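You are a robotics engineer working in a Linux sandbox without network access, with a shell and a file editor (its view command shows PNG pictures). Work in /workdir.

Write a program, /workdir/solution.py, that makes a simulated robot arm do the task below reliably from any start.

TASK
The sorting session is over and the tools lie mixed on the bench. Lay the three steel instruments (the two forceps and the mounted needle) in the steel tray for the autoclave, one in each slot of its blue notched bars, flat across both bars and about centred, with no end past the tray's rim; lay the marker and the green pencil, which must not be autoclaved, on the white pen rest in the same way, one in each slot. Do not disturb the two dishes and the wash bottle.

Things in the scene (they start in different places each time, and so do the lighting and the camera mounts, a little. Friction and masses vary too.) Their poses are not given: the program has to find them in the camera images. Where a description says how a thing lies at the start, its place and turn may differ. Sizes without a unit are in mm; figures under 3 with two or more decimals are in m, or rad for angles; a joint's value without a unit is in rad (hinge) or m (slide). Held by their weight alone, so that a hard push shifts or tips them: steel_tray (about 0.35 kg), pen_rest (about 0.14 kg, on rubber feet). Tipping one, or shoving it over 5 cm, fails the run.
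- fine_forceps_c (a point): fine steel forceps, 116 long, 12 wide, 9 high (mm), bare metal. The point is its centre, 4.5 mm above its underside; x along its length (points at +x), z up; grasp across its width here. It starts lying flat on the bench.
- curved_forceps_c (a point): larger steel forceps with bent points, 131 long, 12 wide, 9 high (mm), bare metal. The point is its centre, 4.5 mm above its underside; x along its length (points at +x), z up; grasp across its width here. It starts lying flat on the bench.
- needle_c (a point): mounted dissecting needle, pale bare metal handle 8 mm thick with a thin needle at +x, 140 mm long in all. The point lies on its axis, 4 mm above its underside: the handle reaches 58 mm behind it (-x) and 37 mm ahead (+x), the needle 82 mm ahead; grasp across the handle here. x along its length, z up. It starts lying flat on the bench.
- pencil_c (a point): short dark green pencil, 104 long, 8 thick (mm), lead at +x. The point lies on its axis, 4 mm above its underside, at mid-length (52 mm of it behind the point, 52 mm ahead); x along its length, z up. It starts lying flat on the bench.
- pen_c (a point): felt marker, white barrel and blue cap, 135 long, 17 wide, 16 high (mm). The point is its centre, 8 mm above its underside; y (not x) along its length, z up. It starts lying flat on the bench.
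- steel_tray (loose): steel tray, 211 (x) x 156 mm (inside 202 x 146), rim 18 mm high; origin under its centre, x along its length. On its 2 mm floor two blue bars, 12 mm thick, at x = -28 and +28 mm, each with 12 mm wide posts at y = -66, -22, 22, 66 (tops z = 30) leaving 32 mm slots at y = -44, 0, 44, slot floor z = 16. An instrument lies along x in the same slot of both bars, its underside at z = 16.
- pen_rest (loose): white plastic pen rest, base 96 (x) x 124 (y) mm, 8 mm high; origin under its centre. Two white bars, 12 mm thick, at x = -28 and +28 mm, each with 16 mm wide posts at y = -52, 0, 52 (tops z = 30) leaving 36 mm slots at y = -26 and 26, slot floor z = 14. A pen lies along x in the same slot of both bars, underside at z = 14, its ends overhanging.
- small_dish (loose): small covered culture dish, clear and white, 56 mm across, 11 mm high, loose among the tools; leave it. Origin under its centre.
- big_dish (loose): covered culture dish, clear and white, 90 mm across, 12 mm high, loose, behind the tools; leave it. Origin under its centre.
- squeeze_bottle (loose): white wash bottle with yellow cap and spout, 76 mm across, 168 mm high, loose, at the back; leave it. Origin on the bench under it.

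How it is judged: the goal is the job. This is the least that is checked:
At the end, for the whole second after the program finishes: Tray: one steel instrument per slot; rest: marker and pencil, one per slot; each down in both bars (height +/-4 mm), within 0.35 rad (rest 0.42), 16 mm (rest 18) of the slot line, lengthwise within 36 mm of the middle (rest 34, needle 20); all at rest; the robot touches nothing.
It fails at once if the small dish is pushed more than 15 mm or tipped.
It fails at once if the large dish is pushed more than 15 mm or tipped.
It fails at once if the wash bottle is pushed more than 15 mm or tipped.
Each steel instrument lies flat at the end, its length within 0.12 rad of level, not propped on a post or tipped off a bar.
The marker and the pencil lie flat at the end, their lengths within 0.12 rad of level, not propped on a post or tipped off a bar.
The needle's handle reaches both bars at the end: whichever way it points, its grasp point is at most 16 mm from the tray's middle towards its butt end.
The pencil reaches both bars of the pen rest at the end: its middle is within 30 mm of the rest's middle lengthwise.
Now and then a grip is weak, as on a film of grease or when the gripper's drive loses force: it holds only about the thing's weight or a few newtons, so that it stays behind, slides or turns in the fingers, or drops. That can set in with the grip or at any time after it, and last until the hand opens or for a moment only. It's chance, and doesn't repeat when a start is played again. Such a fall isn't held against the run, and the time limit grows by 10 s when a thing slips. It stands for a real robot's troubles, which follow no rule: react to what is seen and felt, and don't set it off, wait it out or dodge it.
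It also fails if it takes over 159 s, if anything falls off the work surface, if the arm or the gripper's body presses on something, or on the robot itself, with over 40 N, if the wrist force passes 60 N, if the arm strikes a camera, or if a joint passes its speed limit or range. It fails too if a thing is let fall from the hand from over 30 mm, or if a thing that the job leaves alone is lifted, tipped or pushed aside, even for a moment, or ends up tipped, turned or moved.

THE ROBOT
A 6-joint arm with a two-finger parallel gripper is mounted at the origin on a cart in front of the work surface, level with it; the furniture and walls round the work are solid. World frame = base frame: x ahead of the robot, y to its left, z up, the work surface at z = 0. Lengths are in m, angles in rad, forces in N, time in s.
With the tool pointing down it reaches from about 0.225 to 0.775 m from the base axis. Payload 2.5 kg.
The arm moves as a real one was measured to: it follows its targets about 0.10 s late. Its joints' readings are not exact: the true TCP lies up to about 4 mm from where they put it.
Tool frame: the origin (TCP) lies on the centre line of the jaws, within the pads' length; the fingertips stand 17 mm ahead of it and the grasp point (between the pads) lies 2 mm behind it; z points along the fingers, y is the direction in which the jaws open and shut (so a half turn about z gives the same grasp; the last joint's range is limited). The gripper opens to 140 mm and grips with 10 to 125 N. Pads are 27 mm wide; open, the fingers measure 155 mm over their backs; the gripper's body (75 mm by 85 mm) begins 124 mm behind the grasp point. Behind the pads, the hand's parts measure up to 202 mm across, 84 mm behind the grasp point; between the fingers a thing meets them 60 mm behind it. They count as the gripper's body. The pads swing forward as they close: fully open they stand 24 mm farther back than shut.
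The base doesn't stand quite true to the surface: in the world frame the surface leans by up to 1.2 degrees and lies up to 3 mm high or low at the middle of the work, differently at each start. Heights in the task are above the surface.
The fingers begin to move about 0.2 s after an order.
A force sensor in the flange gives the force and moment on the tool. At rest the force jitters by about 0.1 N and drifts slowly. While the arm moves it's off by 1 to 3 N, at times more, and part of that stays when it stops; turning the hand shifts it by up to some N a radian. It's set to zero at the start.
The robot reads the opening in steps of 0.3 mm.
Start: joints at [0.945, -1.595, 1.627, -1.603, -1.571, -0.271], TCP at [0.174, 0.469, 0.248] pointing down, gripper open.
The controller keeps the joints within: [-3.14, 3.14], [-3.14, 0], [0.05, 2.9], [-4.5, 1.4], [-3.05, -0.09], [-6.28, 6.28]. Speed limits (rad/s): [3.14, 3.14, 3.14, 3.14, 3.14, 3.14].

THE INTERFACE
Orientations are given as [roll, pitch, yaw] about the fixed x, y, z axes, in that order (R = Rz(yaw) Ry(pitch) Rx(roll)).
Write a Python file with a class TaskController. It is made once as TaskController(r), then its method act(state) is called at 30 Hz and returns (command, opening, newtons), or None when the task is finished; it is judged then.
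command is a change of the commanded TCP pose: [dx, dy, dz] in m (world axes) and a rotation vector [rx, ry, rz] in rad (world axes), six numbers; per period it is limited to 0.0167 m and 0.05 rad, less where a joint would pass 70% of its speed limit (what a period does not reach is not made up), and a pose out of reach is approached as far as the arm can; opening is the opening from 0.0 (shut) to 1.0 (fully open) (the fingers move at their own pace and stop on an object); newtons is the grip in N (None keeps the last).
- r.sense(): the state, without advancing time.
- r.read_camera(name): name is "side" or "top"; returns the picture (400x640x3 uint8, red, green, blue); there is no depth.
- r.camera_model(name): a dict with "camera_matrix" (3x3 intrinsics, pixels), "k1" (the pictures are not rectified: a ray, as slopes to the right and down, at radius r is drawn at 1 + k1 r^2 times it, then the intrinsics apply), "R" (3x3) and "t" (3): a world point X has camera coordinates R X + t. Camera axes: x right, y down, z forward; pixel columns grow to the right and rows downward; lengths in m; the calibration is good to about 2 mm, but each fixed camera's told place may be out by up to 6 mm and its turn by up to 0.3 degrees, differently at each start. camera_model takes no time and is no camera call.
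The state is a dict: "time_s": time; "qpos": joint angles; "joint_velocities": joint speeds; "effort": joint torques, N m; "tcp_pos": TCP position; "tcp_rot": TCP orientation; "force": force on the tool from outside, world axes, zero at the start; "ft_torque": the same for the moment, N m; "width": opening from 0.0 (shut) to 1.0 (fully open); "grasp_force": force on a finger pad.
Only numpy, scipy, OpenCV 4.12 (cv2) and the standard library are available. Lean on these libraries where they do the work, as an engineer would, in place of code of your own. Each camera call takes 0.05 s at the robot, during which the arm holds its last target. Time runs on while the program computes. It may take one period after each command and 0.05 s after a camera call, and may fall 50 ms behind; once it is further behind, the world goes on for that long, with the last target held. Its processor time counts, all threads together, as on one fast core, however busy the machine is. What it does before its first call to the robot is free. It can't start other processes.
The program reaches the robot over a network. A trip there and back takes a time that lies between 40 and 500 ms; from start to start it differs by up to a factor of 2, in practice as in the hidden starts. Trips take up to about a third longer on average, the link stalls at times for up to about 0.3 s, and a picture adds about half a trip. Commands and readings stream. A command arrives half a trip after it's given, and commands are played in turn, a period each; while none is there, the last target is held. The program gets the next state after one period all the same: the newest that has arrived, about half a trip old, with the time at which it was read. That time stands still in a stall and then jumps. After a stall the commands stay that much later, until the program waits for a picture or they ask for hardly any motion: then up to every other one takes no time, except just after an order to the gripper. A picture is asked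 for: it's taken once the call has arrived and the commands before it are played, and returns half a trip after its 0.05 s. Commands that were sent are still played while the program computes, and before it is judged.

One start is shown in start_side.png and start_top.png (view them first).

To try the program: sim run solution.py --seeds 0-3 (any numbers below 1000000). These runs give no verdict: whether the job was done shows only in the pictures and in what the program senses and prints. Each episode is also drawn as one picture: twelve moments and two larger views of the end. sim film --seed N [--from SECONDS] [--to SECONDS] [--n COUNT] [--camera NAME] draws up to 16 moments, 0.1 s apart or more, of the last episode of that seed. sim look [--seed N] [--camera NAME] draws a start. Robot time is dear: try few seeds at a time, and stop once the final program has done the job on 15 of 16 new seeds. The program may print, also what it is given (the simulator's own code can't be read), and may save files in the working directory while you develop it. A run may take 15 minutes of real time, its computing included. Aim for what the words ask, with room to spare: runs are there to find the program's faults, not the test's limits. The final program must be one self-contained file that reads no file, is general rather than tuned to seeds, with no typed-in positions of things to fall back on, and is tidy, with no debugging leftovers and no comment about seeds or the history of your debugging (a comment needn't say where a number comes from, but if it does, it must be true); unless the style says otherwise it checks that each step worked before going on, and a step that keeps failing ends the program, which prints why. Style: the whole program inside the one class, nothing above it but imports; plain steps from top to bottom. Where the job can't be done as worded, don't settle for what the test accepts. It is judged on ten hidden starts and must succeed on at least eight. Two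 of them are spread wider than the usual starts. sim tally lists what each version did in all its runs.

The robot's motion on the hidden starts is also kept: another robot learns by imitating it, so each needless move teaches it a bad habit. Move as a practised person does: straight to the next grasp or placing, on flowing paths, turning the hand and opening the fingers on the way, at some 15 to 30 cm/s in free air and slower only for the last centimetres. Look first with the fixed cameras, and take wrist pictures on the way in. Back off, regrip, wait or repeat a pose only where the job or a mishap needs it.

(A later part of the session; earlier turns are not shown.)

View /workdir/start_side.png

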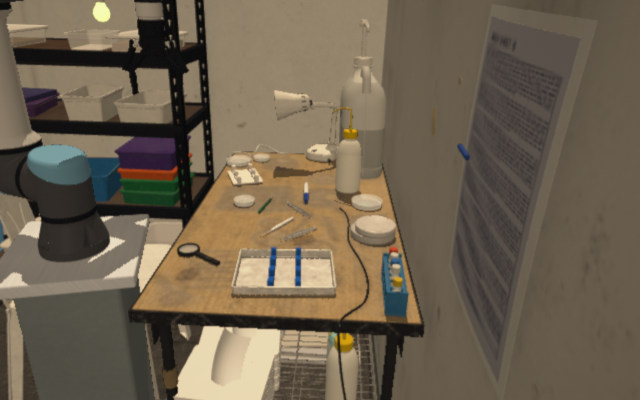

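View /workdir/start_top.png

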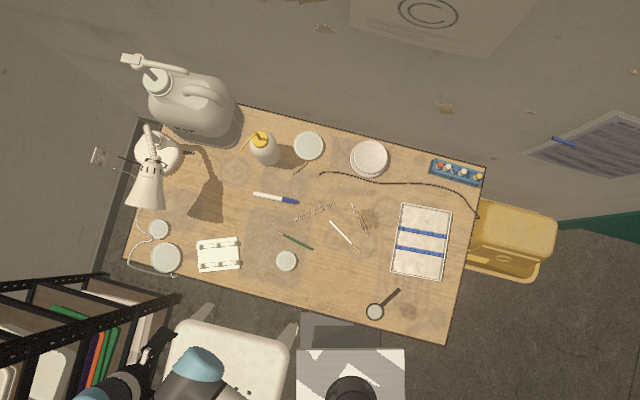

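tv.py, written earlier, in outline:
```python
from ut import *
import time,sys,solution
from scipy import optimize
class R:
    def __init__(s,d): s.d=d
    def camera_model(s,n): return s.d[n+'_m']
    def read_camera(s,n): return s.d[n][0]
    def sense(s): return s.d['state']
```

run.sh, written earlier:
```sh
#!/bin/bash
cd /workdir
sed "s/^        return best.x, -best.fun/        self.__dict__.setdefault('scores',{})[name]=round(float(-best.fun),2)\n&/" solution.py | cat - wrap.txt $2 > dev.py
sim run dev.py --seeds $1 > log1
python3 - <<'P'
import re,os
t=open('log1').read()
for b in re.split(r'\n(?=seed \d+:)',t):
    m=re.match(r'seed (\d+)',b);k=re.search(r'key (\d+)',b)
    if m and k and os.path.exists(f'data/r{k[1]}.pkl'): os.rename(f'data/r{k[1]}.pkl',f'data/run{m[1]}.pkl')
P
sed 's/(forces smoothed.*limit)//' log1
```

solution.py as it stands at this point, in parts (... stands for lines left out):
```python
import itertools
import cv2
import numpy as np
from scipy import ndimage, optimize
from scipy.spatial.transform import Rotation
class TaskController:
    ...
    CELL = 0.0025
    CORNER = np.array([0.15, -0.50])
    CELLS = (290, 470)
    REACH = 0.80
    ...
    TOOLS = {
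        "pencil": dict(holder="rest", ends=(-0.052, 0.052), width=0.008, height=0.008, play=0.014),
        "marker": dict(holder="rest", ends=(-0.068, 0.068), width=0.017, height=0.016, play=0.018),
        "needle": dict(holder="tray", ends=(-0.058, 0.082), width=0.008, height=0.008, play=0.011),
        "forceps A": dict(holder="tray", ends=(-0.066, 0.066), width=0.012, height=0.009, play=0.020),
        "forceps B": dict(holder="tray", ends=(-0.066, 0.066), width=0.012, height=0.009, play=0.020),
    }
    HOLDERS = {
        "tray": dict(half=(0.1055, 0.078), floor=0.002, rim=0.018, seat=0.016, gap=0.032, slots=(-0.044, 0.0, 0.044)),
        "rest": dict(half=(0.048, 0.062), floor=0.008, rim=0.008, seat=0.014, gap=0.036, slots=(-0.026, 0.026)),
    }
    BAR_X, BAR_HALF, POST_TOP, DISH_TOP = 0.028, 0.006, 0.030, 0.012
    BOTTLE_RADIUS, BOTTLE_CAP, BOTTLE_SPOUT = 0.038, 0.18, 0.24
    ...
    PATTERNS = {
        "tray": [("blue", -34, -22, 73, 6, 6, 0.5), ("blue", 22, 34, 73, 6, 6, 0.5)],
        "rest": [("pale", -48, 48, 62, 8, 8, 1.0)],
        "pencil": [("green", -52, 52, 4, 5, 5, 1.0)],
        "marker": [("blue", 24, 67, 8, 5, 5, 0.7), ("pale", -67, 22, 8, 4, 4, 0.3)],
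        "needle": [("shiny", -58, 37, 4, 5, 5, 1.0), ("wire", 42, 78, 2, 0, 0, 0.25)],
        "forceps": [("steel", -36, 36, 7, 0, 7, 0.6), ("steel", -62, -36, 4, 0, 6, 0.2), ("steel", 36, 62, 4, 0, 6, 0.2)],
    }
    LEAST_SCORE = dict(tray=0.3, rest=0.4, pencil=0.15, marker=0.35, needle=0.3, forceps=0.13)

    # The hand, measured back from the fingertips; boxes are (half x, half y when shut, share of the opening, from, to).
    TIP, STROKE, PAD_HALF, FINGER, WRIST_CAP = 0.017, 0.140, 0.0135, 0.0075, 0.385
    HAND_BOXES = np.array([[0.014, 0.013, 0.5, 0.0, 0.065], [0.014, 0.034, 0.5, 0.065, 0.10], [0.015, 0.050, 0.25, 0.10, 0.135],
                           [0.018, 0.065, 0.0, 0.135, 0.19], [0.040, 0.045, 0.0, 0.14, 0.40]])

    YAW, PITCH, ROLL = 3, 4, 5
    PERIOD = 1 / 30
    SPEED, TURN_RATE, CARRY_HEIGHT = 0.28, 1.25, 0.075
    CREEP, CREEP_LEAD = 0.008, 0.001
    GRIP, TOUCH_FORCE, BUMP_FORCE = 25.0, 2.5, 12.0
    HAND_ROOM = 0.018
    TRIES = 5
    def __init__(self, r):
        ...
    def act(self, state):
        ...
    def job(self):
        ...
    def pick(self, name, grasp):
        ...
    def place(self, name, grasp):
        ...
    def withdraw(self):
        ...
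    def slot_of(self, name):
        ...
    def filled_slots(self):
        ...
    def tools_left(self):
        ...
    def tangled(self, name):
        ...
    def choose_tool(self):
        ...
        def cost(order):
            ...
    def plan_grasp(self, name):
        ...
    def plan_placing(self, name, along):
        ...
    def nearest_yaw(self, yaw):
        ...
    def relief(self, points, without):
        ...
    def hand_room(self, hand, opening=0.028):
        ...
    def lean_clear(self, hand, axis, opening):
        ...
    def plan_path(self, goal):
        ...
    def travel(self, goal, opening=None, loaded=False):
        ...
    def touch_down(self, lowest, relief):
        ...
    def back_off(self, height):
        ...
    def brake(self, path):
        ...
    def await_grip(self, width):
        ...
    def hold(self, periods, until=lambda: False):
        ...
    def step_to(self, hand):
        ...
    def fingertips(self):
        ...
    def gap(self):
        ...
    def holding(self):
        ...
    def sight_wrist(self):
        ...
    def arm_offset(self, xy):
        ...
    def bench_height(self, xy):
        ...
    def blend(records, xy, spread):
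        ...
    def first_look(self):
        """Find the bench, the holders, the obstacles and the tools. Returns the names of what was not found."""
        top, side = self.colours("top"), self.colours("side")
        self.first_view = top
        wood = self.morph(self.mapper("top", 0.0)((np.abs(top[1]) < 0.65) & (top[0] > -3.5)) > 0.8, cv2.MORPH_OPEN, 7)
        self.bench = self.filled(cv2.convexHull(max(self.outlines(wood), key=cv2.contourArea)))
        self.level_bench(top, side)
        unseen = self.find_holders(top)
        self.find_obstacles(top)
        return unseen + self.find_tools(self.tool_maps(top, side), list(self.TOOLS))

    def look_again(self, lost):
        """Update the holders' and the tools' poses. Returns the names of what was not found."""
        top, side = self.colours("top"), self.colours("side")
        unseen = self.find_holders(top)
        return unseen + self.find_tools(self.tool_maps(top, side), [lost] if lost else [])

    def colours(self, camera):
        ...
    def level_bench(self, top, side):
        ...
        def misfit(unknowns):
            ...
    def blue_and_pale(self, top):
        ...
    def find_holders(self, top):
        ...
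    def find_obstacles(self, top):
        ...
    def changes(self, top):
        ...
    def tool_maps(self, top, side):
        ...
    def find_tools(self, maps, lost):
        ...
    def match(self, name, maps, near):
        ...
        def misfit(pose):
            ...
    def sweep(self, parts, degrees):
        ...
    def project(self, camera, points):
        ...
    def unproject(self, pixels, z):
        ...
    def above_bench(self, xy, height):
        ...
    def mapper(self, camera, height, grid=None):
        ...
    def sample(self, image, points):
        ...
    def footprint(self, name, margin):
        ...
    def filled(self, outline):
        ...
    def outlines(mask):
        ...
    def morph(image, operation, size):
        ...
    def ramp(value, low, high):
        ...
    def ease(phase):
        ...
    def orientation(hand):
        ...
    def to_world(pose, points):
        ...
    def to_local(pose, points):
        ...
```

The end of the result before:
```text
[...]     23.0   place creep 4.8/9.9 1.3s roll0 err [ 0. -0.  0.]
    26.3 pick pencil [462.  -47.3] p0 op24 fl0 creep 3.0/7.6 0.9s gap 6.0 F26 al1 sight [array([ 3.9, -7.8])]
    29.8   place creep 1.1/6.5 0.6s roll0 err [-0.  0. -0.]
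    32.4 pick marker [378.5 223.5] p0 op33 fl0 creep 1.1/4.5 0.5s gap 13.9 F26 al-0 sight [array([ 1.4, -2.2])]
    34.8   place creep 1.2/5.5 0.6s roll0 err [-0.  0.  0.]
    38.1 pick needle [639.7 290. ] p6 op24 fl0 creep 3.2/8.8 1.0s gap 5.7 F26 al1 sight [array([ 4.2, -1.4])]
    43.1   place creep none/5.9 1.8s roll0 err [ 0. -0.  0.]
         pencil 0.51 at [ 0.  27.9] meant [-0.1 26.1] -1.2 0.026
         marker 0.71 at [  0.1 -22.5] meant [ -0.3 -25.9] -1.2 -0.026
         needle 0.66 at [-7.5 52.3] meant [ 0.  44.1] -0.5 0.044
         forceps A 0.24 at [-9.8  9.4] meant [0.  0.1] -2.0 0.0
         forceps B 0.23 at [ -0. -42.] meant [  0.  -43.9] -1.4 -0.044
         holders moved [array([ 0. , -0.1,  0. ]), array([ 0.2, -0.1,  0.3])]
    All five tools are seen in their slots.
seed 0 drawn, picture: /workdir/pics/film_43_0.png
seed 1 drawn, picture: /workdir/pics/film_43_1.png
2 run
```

```bash
cd /workdir; cat > fin.py <<'E'
from tv import *
def run(s): return pickle.load(open(f'data/run{s}.pkl','rb'))
def ctl(D):
    d=dict(D,top=[D['pics'][0][3]],side=[D['pics'][1][3]]);c=TC(R(d));c.first_look();return c,d
if __name__=='__main__':
  out=[]
  for s in eval(sys.argv[1]):
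    try: D=run(s)
    except: continue
    c,d=ctl(D);k=int(sys.argv[2]) if len(sys.argv)>2 else -1
    i,lost,b,P=D['looks'][k];row=[]
    for h in c.HOLDERS:
        im=crop(c,D['pics'][i][3],P[h],L=.12,W=.09,res=.0006,h=.02)[:300,:400].copy()
        for n in c.TOOLS:
            for e in c.TOOLS[n]['ends']:
                q=(c.to_local(P[h],c.to_world(P[n],[e,0]))+[.12,.09])/.0006; cv2.circle(im,tuple(q.astype(int)),2,(255,0,0),-1)
        cv2.putText(im,str(s),(2,18),0,.6,(255,0,0),2)
        u=c.project('side',c.above_bench(P[h][:2],.01)); z=(P[h][1]+1.25)*3.3
        row+=[im,cv2.warpAffine(D['pics'][i+1][3],np.array([[z,0,200-z*u[0]],[0,z,150-z*u[1]]]),(400,300),flags=cv2.INTER_CUBIC)]
    out.append(np.hstack(row))
  save('a.png',np.vstack(out))
E
python3 fin.py '[0,1]'
cat > cap.py <<'E'
from fin import *
out=[]
for s in eval(sys.argv[1]):
    D=run(s);c,d=ctl(D);L=[l[0] for l in D['looks']]
    for i,(n,t,h,im) in enumerate(D['pics']):
        if n=='top' and i and i not in L:
            cap=h[:3]-c.orientation(h).apply([0,0,.385])
            x,y=np.mgrid[.06:-.06:-.0004,.06:-.06:-.0004]
            uv=c.project('top',cap+np.stack([x,y,x*0],-1)).astype(np.float32)
            o=cv2.remap(im,uv,None,cv2.INTER_CUBIC);cv2.circle(o,(150,150),96,(255,0,0),1);out.append(o)
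save('b.png',tile(out,5))
E
python3 cap.py '[0,1]'
```

View /workdir/pics/a.png

View /workdir/pics/b.png

View /workdir/pics/film_43_0.png

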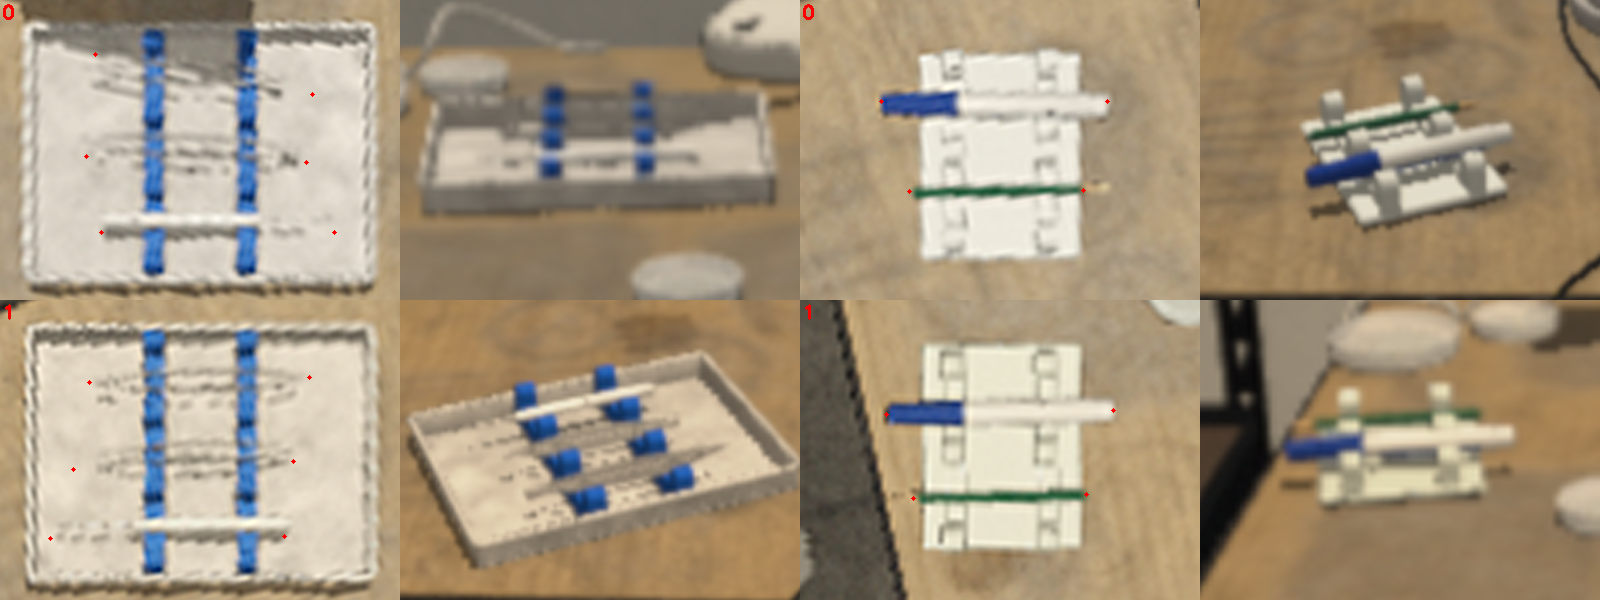

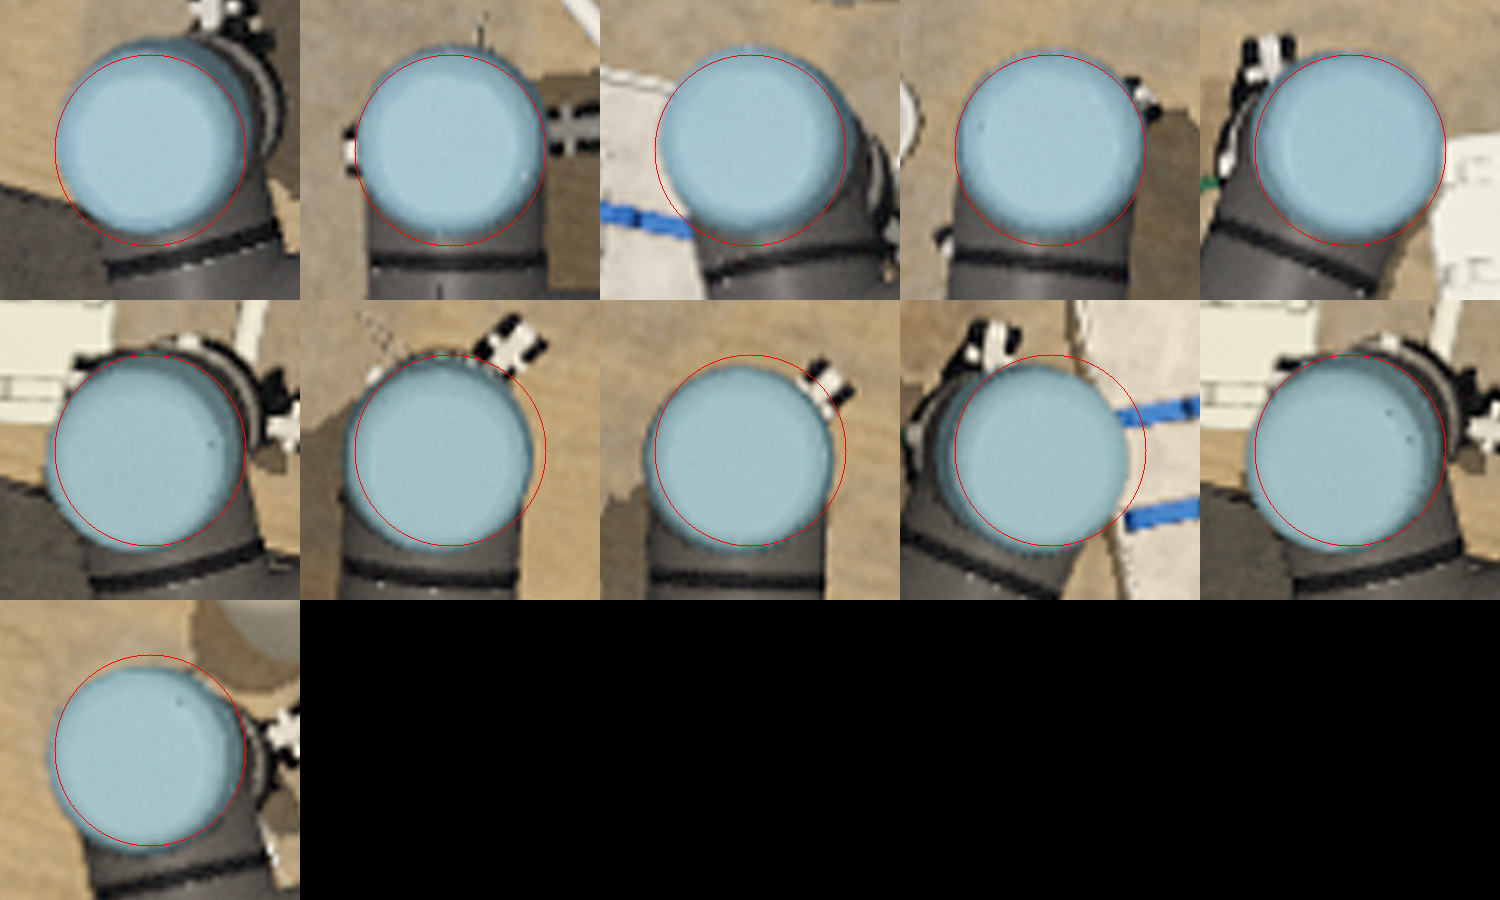

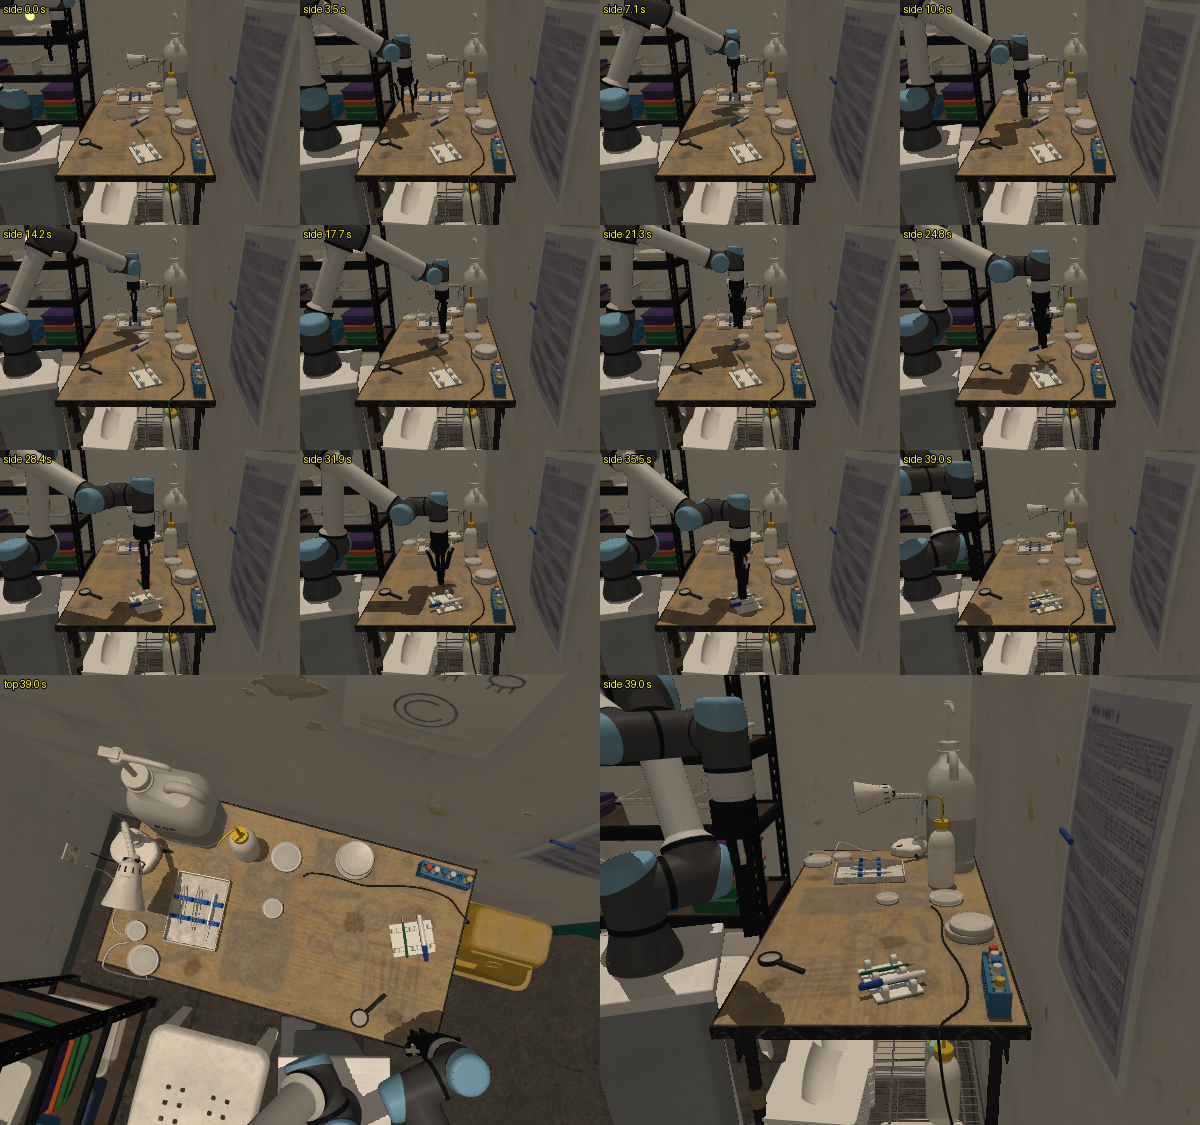

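```bash
cd /workdir; sed -i 's/0.0075, 0.385/0.0075, 0.371/' solution.py; ./run.sh 20-20;  ./run.sh 25-25; ./run.sh 15-15; cat > ch.py <<'E'
from fin import *
out=[]
for s in eval(sys.argv[1]):
    D=run(s);c,d=ctl(D);t0,s0=c.colours('top'),c.colours('side')
    i,lost,b,P=D['looks'][-1];d['top'][0]=D['pics'][i][3];d['side'][0]=D['pics'][i+1][3]
    t1,s1=c.colours('top'),c.colours('side')
    f=lambda im,cam='top':crop(c,im,P['tray'],cam,L=.12,W=.09,res=.0008,h=.02)[:225,:300]
    g=lambda x,k:np.repeat((x*k+128)[...,None],3,2)
    out.append(np.hstack([f(d['top'][0]),g(f(t1[0]-t0[0]),120),g(f(t1[1]-t0[1]),300),f(d['side'][0],'side'),g(f(s1[0]-s0[0],'side'),120),g(f(s1[1]-s0[1],'side'),300)]))
save('b.png',np.vstack(out))
E
python3 ch.py '[0,1,20,25,15]'; python3 fin.py '[20,25,15]'; python3 -c "
from fin import *
for st,h,o in run(1)['log'][::2]:
  if 40.3<st['time_s']<43.2: print(round(st['time_s'],2),round(h[2]*1e3,1),round(st['tcp_pos'][2]*1e3-17,1),st['force'].round(1),round(st['width']*140,1),round(st['grasp_force'],1))
"
```

View /workdir/pics/b.png

View /workdir/pics/a.png

```text
seed 20: ran (42.03 s, 1.52 s of it while the program computed)
  peaks : {'wrist_N': 15.54, 'joint_speed': 0.41}
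  printed:
    key 500459
    6.1 pick pencil [387.9 164. ] p0 op36 fl0 creep 6.8/18.0 1.8s gap 6.0 F27 al-5 sight [array([1.9, 6.2])]
    9.5   place creep 1.3/9.3 0.8s roll-12 err [0. 0. 0.]
    13.6 pick marker [685.7 187.8] p-18 op33 fl0 creep 3.3/10.4 1.1s gap 13.3 F26 al1 sight [array([1.3, 5.3])]
    16.9   place creep 2.3/8.5 0.8s roll0 err [-0. -0. -0.]
    20.2 pick forceps B [506.5 183.2] p0 op28 fl0 creep 2.1/6.9 0.8s gap 10.1 F27 al0 sight [array([2. , 5.7])]
    25.4   place creep 7.5/12.1 2.2s roll0 err [-0.  0. -0.]
    29.0 pick needle [424.2 -41. ] p0 op24 fl0 creep 4.5/8.5 1.4s gap 5.7 F26 al0 sight [array([1.3, 6.6])]
    32.4   place creep 3.6/7.2 1.2s roll0 err [-0.  0. -0.]
    35.5 pick forceps A [476.1 -97.9] p0 op28 fl0 creep 2.3/5.9 1.0s gap 10.1 F27 al-0 sight [array([1.3, 8.1])]
    38.3   place creep 2.5/5.0 0.9s roll0 err [-0. -0.  0.]
         pencil 0.61 at [-1.2 24.7] meant [-0.7 26. ] -0.9 0.026
         marker 0.69 at [  2.2 -25.8] meant [  0.3 -26. ] -0.8 -0.026
         needle 0.52 at [ 0.9 -3.8] meant [0.1 0.2] 0.3 0.0
         forceps A 0.18 at [ 0.3 41.2] meant [ 0.2 44.2] -2.6 0.044
         forceps B 0.18 at [  0.6 -48.2] meant [  0.  -43.8] -0.9 -0.044
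         holders moved [array([-0.1, -0.2,  0.1]), array([-0.2, -0.1, -0.1])]
    All five tools are seen in their slots.
seed 20 drawn, picture: /workdir/pics/film_44_20.png
1 run
seed 25: ran (41.55 s, 1.48 s of it while the program computed)
  peaks : {'wrist_N': 16.18, 'joint_speed': 0.49}
  printed:
    key 127959
    5.4 pick marker [450.5 204.8] p0 op45 fl0 creep 4.8/18.0 1.2s gap 13.6 F26 al-4 sight [array([4.4, 3.1])]
    11.7   place creep 11.9/13.5 3.1s roll0 err [-0. -0. -0.]
    15.2 pick pencil [525.4 -20.4] p0 op24 fl0 creep 3.9/9.1 1.1s gap 6.0 F26 al1 sight [array([4.2, 1.6])]
    18.3   place creep 3.3/8.2 0.9s roll0 err [ 0. -0.  0.]
    21.6 pick forceps B [557.  56.] p0 op28 fl0 creep 1.9/6.0 0.6s gap 10.1 F27 al0 sight [array([4.4, 1.7])]
    25.1   place creep 2.5/8.1 0.8s roll0 err [ 0.  0. -0.]
    28.3 pick forceps A [624.5 195.6] p0 op28 fl0 creep 2.3/7.5 0.7s gap 10.1 F27 al-0 sight [array([4.1, 1.9])]
    31.3   place creep 2.2/7.3 0.7s roll0 err [-0.  0.  0.]
    34.7 pick needle [461.2  61.6] p0 op24 fl0 creep 2.3/6.3 0.8s gap 5.7 F26 al-0 sight [array([4.6, 1.7])]
    37.9   place creep 1.8/6.4 0.8s roll0 err [-0.  0.  0.]
         pencil 0.46 at [-1.4 24.9] meant [ 0.1 26.1] 0.2 0.026
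         marker 0.63 at [  1.7 -32.6] meant [  0.2 -25.9] 0.1 -0.026
         needle 0.54 at [ -0.5 -44.6] meant [  0.  -44.2] 1.0 -0.044
         forceps A 0.19 at [ 3.2 -2.3] meant [ 0.  -0.2] -2.2 0.0
         forceps B 0.22 at [ 1.2 42. ] meant [-0.  43.8] -2.3 0.044
         holders moved [array([-0. ,  0.2, -0. ]), array([-0.1, -0.1, -0. ])]
    All five tools are seen in their slots.
seed 25 drawn, picture: /workdir/pics/film_45_25.png
1 run
seed 15: ran (49.32 s, 1.43 s of it while the program computed)
  peaks : {'wrist_N': 20.87, 'joint_speed': 0.64}
  printed:
    key 179287
    7.0 pick forceps B [522.2  80.8] p0 op40 fl0 creep 9.3/18.0 2.3s gap 10.1 F28 al1 sight [array([-0.1, -1.4])]
    10.6   place creep 3.1/9.6 1.1s roll0 err [-0.  0. -0.]
    13.6 pick marker [518. 211.] p0 op33 fl0 creep 2.1/7.0 0.8s gap 13.6 F25 al-0 sight [array([-0.7, -2.2])]
    17.8   place creep 5.2/9.2 1.3s roll0 err [ 0. -0.  0.]
    21.0 pick needle [600.9  32.4] p0 op24 fl0 creep 1.9/6.3 0.7s gap 5.7 F26 al-0 sight [array([-1.2, -0.7])]
    24.5   place creep 1.7/6.3 0.9s roll0 err [-0.  0.  0.]
    28.4 pick forceps A [422.2 -22.2] p0 op28 fl0 creep 3.7/7.3 1.1s gap 10.1 F27 al-0 sight [array([ 0.6, -1.1])]
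    31.5   place creep 1.8/5.6 0.6s roll0 err [-0.  0. -0.]
    34.8 pick pencil [617.2 267.8] p-30 op24 fl0 creep 1.8/6.7 0.6s gap 5.7 F25 al16 sight []
    39.0   place creep 3.5/5.8 1.2s roll0 err [ 0. -0.  0.]
    43.4 pick pencil [ 448.3 -143.8] p0 op16 fl14 creep 10.7/14.9 2.6s gap 6.0 F26 al0 sight [array([0.4, 0.5])]
    46.0   place creep 2.6/5.8 0.8s roll0 err [-0.  0. -0.]
         pencil 0.49 at [  0.8 -27.1] meant [  0.1 -26.1] -0.5 -0.026
         marker 0.6 at [ 2.3 26.3] meant [ 0.1 25.9] -0.9 0.026
         needle 0.52 at [-9.5  2.3] meant [-0.1  0. ] 2.2 0.0
         forceps A 0.3 at [-2.2 43.2] meant [-0.1 44. ] -0.6 0.044
         forceps B 0.3 at [ -2.  -44.3] meant [ -0. -44.] -3.4 -0.044
         holders moved [array([-0.,  0., -0.]), array([ 0.1, -0.1,  0. ])]
    All five tools are seen in their slots.
seed 15 drawn, picture: /workdir/pics/film_46_15.png
1 run
40.33 65.5 76.3 [-6.8 -0.2 -0.6] 7.0 11.3
40.38 58.4 76.3 [-7.  -0.9  0.1] 7.0 11.3
40.46 50.4 76.3 [-7.4 -1.2 -0.4] 7.0 11.3
40.53 42.3 76.1 [-7.7 -0.5 -0.5] 7.0 11.3
40.6 35.2 75.2 [-7.5 -1.1 -0.5] 7.0 11.3
40.67 29.6 72.7 [-8.6 -2.4 -0.6] 7.0 11.3
40.73 26.1 68.8 [-8.5 -2.6 -0.4] 7.0 11.3
40.79 24.5 62.8 [-7.8 -1.4  0.5] 7.0 11.3
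40.86 24.2 55.5 [-8.1 -1.4  0.4] 7.0 11.3
40.93 24.2 46.6 [-8.5 -1.4  0. ] 7.0 11.3
41.0 24.2 39.1 [-7.7 -0.5 -0.1] 7.0 11.3
41.06 24.2 33.4 [-7.7 -0.2 -0.4] 7.0 11.3
41.13 24.2 28.1 [-7.6 -1.  -0.4] 7.0 11.3
41.2 24.2 25.5 [-7.7 -1.1 -0.2] 7.0 11.3
41.27 23.7 24.4 [-8.  -0.7  0.1] 7.0 11.3
41.33 23.2 24.1 [-8.  -0.7  0.3] 7.0 11.3
41.4 23.2 24.1 [-8.2 -0.8  0.3] 7.0 11.3
41.46 23.0 23.9 [-8.1 -1.   0.8] 7.0 11.3
41.46 23.0 23.9 [-8.1 -1.   0.8] 7.0 11.3
41.6 22.4 23.1 [-7.7 -0.7  0. ] 7.0 11.3
41.66 22.2 23.1 [-8.1 -0.6 -0.1] 7.0 11.3
41.73 22.0 22.9 [-8.1 -0.9  0.4] 7.0 11.3
41.8 21.6 22.5 [-8.  -1.   0.4] 7.0 11.3
41.86 21.3 22.2 [-8.2 -1.3 -0. ] 7.0 11.3
41.93 20.9 21.8 [-8.  -0.8  0.3] 7.0 11.3
41.99 20.6 21.5 [-7.9 -0.6  0.2] 7.0 11.3
42.07 20.3 21.2 [-8.  -0.6  1.3] 7.0 11.5
42.12 20.1 21.0 [-7.8 -0.9  1.5] 7.0 11.3
42.2 19.7 20.7 [-8.  -0.7  1.4] 7.0 11.3
42.27 19.5 20.4 [-8.2 -0.7  1.6] 7.0 11.3
42.33 19.2 20.1 [-7.8 -0.6  1.5] 7.0 11.3
42.4 18.9 19.8 [-8.2 -0.9  1.5] 7.0 11.3
42.46 18.6 19.5 [-7.9 -0.7  1.5] 7.0 11.3
42.52 18.4 19.3 [-7.9 -0.7  1.2] 7.0 11.3
42.6 18.3 18.9 [-8.2 -0.6  1.1] 7.0 11.3
42.66 18.3 18.7 [-8.1 -0.4  1.3] 7.0 11.3
42.73 18.3 18.4 [-8.2 -0.6  1.2] 7.0 11.3
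42.79 18.3 18.3 [-8.3 -1.   1. ] 7.0 11.3
42.87 18.3 18.3 [-8.3 -1.   0.9] 7.0 11.3
42.93 18.3 18.3 [-8.3 -1.   0.9] 7.0 11.3
43.0 18.3 18.3 [-8.1 -1.   1. ] 7.0 11.3
43.06 18.4 18.3 [-8.3 -1.2 -0.1] 13.0 0.0
43.12 20.3 18.2 [-8.2 -1.3 -0. ] 16.8 0.0
43.18 26.3 18.2 [-7.9 -1.  -0. ] 17.1 0.0
```

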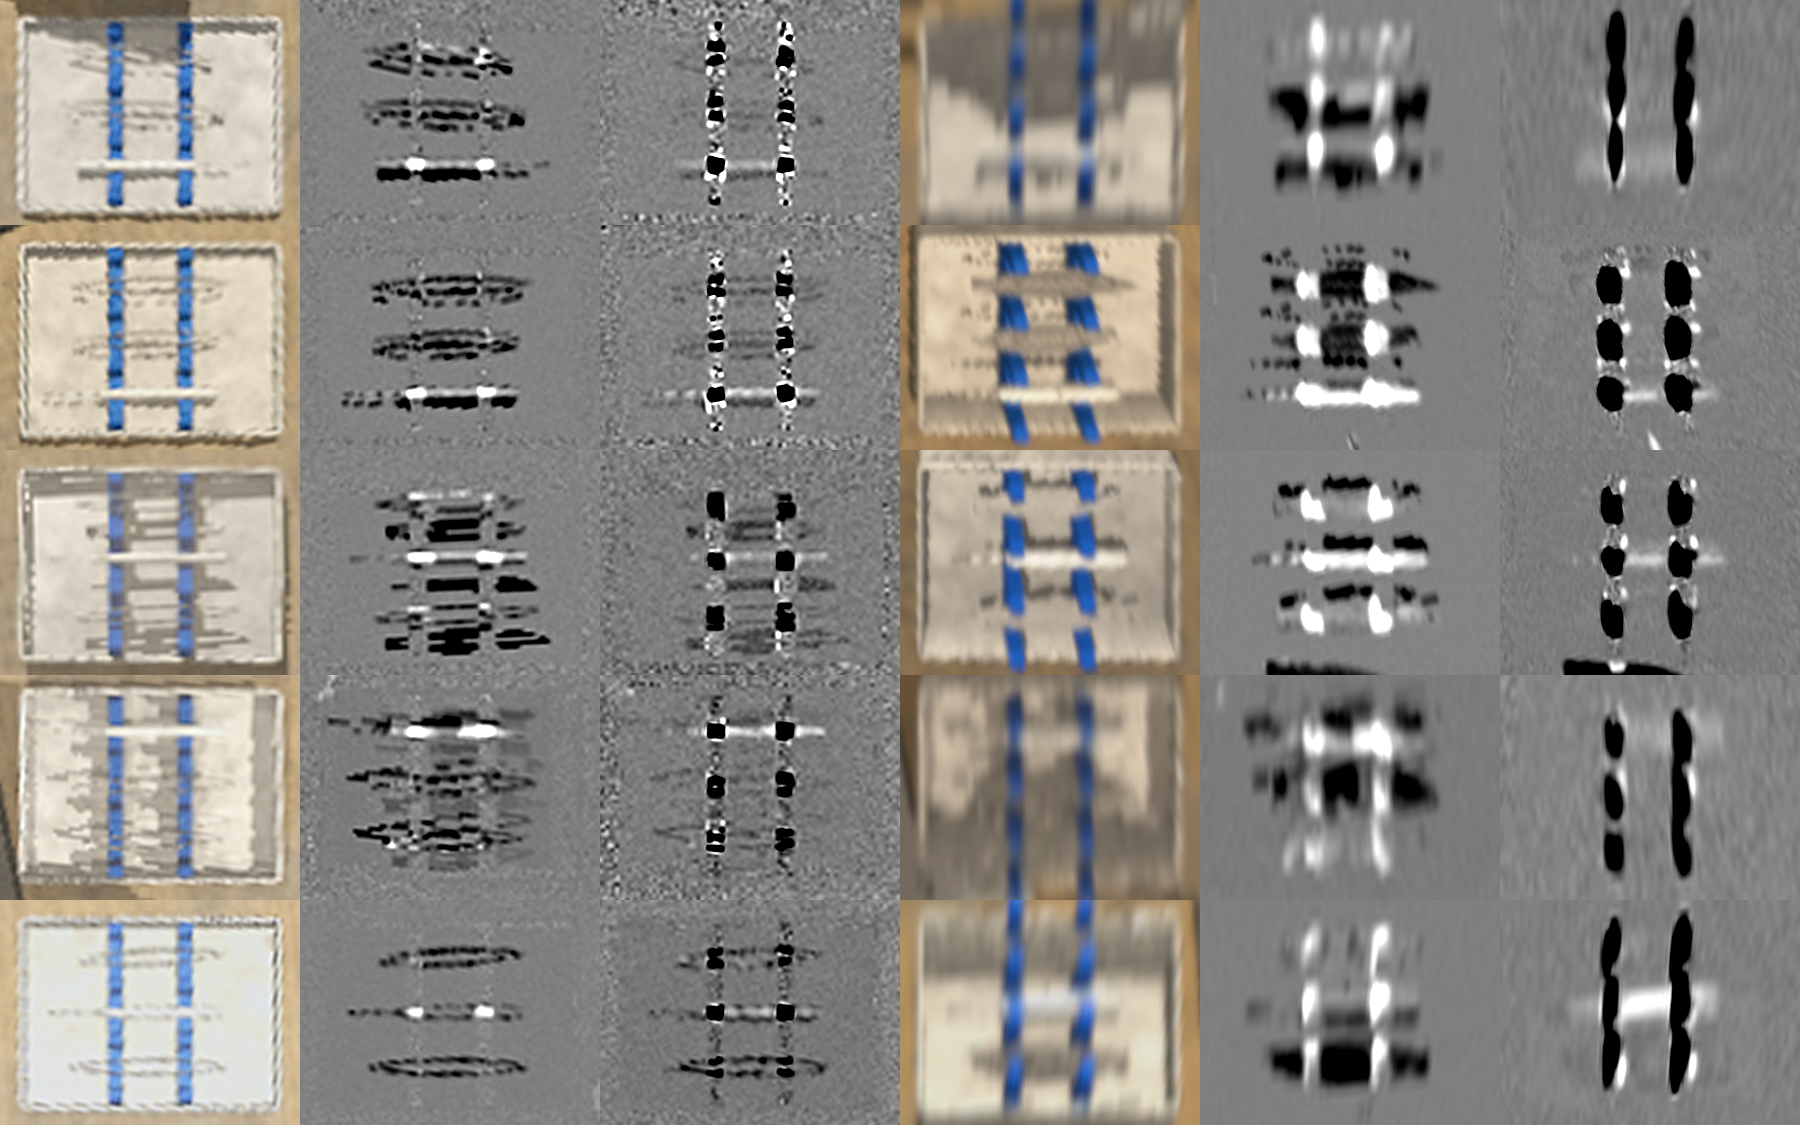

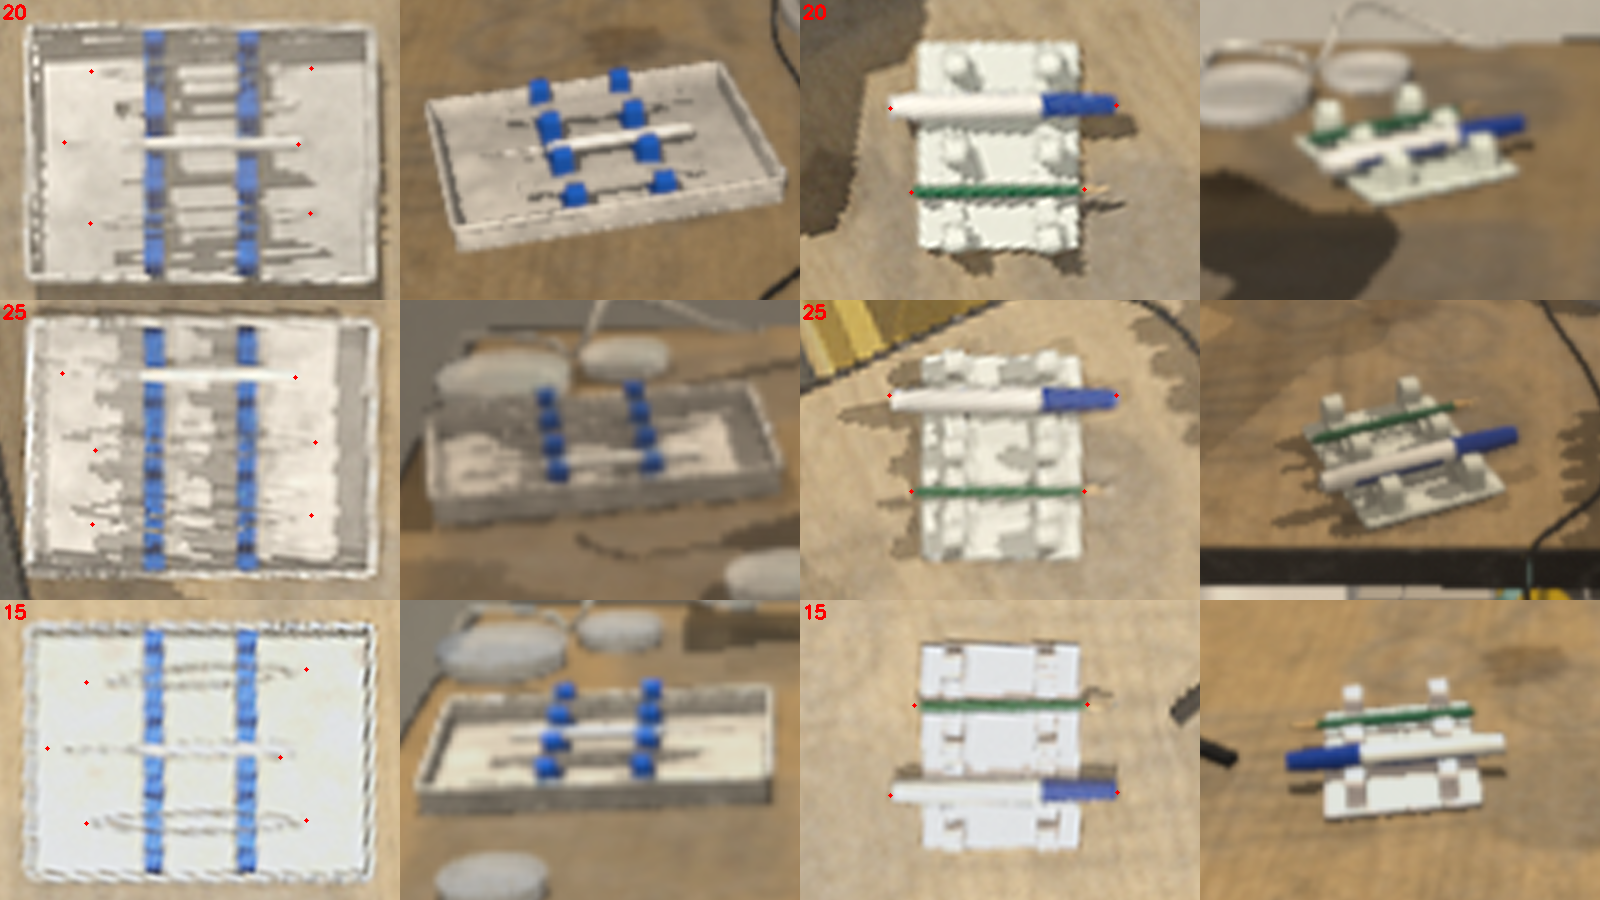

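```bash
cd /workdir; cat > sl.py <<'E'
from fin import *
import glob,re
def pts(D):
    L=D['log'];o=[]
    P=D['looks'][-1][3]
    for (s0,h0,o0),(s1,h1,o1) in zip(L,L[1:]):
        if h1[2]>.05: continue
        k=.0135*abs(np.sin(h1[4]))
        if o0>0 and o1==0 and min(np.hypot(*(P[n][:2]-h1[:2])) for n in('tray','rest'))>.06: o.append((*h1[:2],h1[2]-.0006-k,0))
        if o0==0 and o1>0 and abs(h1[5])<.01:
            t=np.hypot(*(P['tray'][:2]-h1[:2]))<.07
            o.append((*h1[:2],h1[2]-.0011-k-(.016 if t else .014),1+t))
    return np.array(o)
if __name__=='__main__':
  variants=eval(sys.argv[1])
  for v in variants:
    s2=src
    for a,b in v: assert a in s2,a; s2=s2.replace(a,b)
    s2=s2.replace("        unseen = self.find_holders(top)\n        self.find_obs","        return\n        self.find_obs")
    ns={};exec(s2,ns);E=[]
    for f in sorted(glob.glob('data/run*.pkl')):
        D=pickle.load(open(f,'rb'));p=pts(D)
        c=ns['TaskController'](R(dict(D,top=[D['pics'][0][3]],side=[D['pics'][1][3]])));c.first_look()
        A=np.c_[p[:,:2]-c.middle,np.ones(len(p))];w=np.linalg.lstsq(A,p[:,2],rcond=None)[0]
        if not v: print(f,np.degrees(w[:2]),round(w[2]*1e3,1),np.degrees(c.slope),((p[:,2]-A@w)*1e3).round(1),p[:,3].astype(int))
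        E.append(np.degrees(c.slope-w[:2]))
    E=np.array(E);print(v,'mean',E.mean(0),'rms',np.sqrt((E**2).mean(0)),'max',abs(E).max(0))
E
OMP_NUM_THREADS=1 python3 sl.py '[[],[("(2, 16)","(2, 8)")],[("(2, 16)","(3, 8)")],[("(2, 16)","(2, 5)")],[("0.85, cv2.MORPH_ERODE, 5","0.7, cv2.MORPH_ERODE, 7")],[("(2, 16)","(2, 6)"),("0.85, cv2.MORPH_ERODE, 5","0.7, cv2.MORPH_ERODE, 7")],[("(2, 16)","(2, 6)"),("(_, cold, _) in (","(light, cold, _) in ("),("flat(cold) * mask","flat(cold-np.clip(light,-.6,.6)) * mask")]]'
```

```text
data/run0.pkl [0.368 0.623] 4.4 [0.019 0.557] [ 0.  -0.2  0.4 -0.3  0.3 -0.5  0.3 -0.5  0.5] [0 0 2 0 2 0 1 0 1]
data/run1.pkl [-0.789  0.084] 2.3 [-0.722 -0.142] [-0.4 -0.   1.5  0.1  0.9  0.4  0.6 -0.2  0.3 -0.3 -2.9] [0 0 2 0 2 0 1 0 1 0 2]
data/run15.pkl [0.203 0.988] -1.2 [0.075 0.767] [-0.   0.1 -0.2  0.3  0.3  0.3 -0.3 -0.  -0.3 -0.5  0.4] [0 2 0 1 0 2 0 2 0 1 1]
data/run20.pkl [ 0.838 -0.734] 1.4 [ 0.691 -1.001] [-0.2 -0.2  0.4  0.   0.1 -0.2  0.5 -0.1 -0.2] [0 0 1 0 2 0 2 0 2]
data/run25.pkl [-0.55  -0.081] 2.7 [-0.738 -0.4  ] [ 0.  -2.9  0.6  2.4  0.3 -0.4 -0.2 -0.2  0.4 -0. ] [0 1 0 1 0 2 0 2 0 2]
[] mean [-0.149 -0.22 ] rms [0.199 0.236] max [0.348 0.32 ]
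[('(2, 16)', '(2, 8)')] mean [-0.201 -0.214] rms [0.267 0.261] max [0.403 0.46 ]
[('(2, 16)', '(3, 8)')] mean [-0.158 -0.236] rms [0.242 0.295] max [0.357 0.519]
[('(2, 16)', '(2, 5)')] mean [-0.253 -0.175] rms [0.328 0.24 ] max [0.568 0.457]
[('0.85, cv2.MORPH_ERODE, 5', '0.7, cv2.MORPH_ERODE, 7')] mean [-0.16  -0.205] rms [0.215 0.243] max [0.443 0.422]
[('(2, 16)', '(2, 6)'), ('0.85, cv2.MORPH_ERODE, 5', '0.7, cv2.MORPH_ERODE, 7')] mean [-0.264 -0.149] rms [0.302 0.24 ] max [0.516 0.467]
[('(2, 16)', '(2, 6)'), ('(_, cold, _) in (', '(light, cold, _) in ('), ('flat(cold) * mask', 'flat(cold-np.clip(light,-.6,.6)) * mask')] mean [-0.208 -0.201] rms [0.279 0.225] max [0.503 0.334]
```

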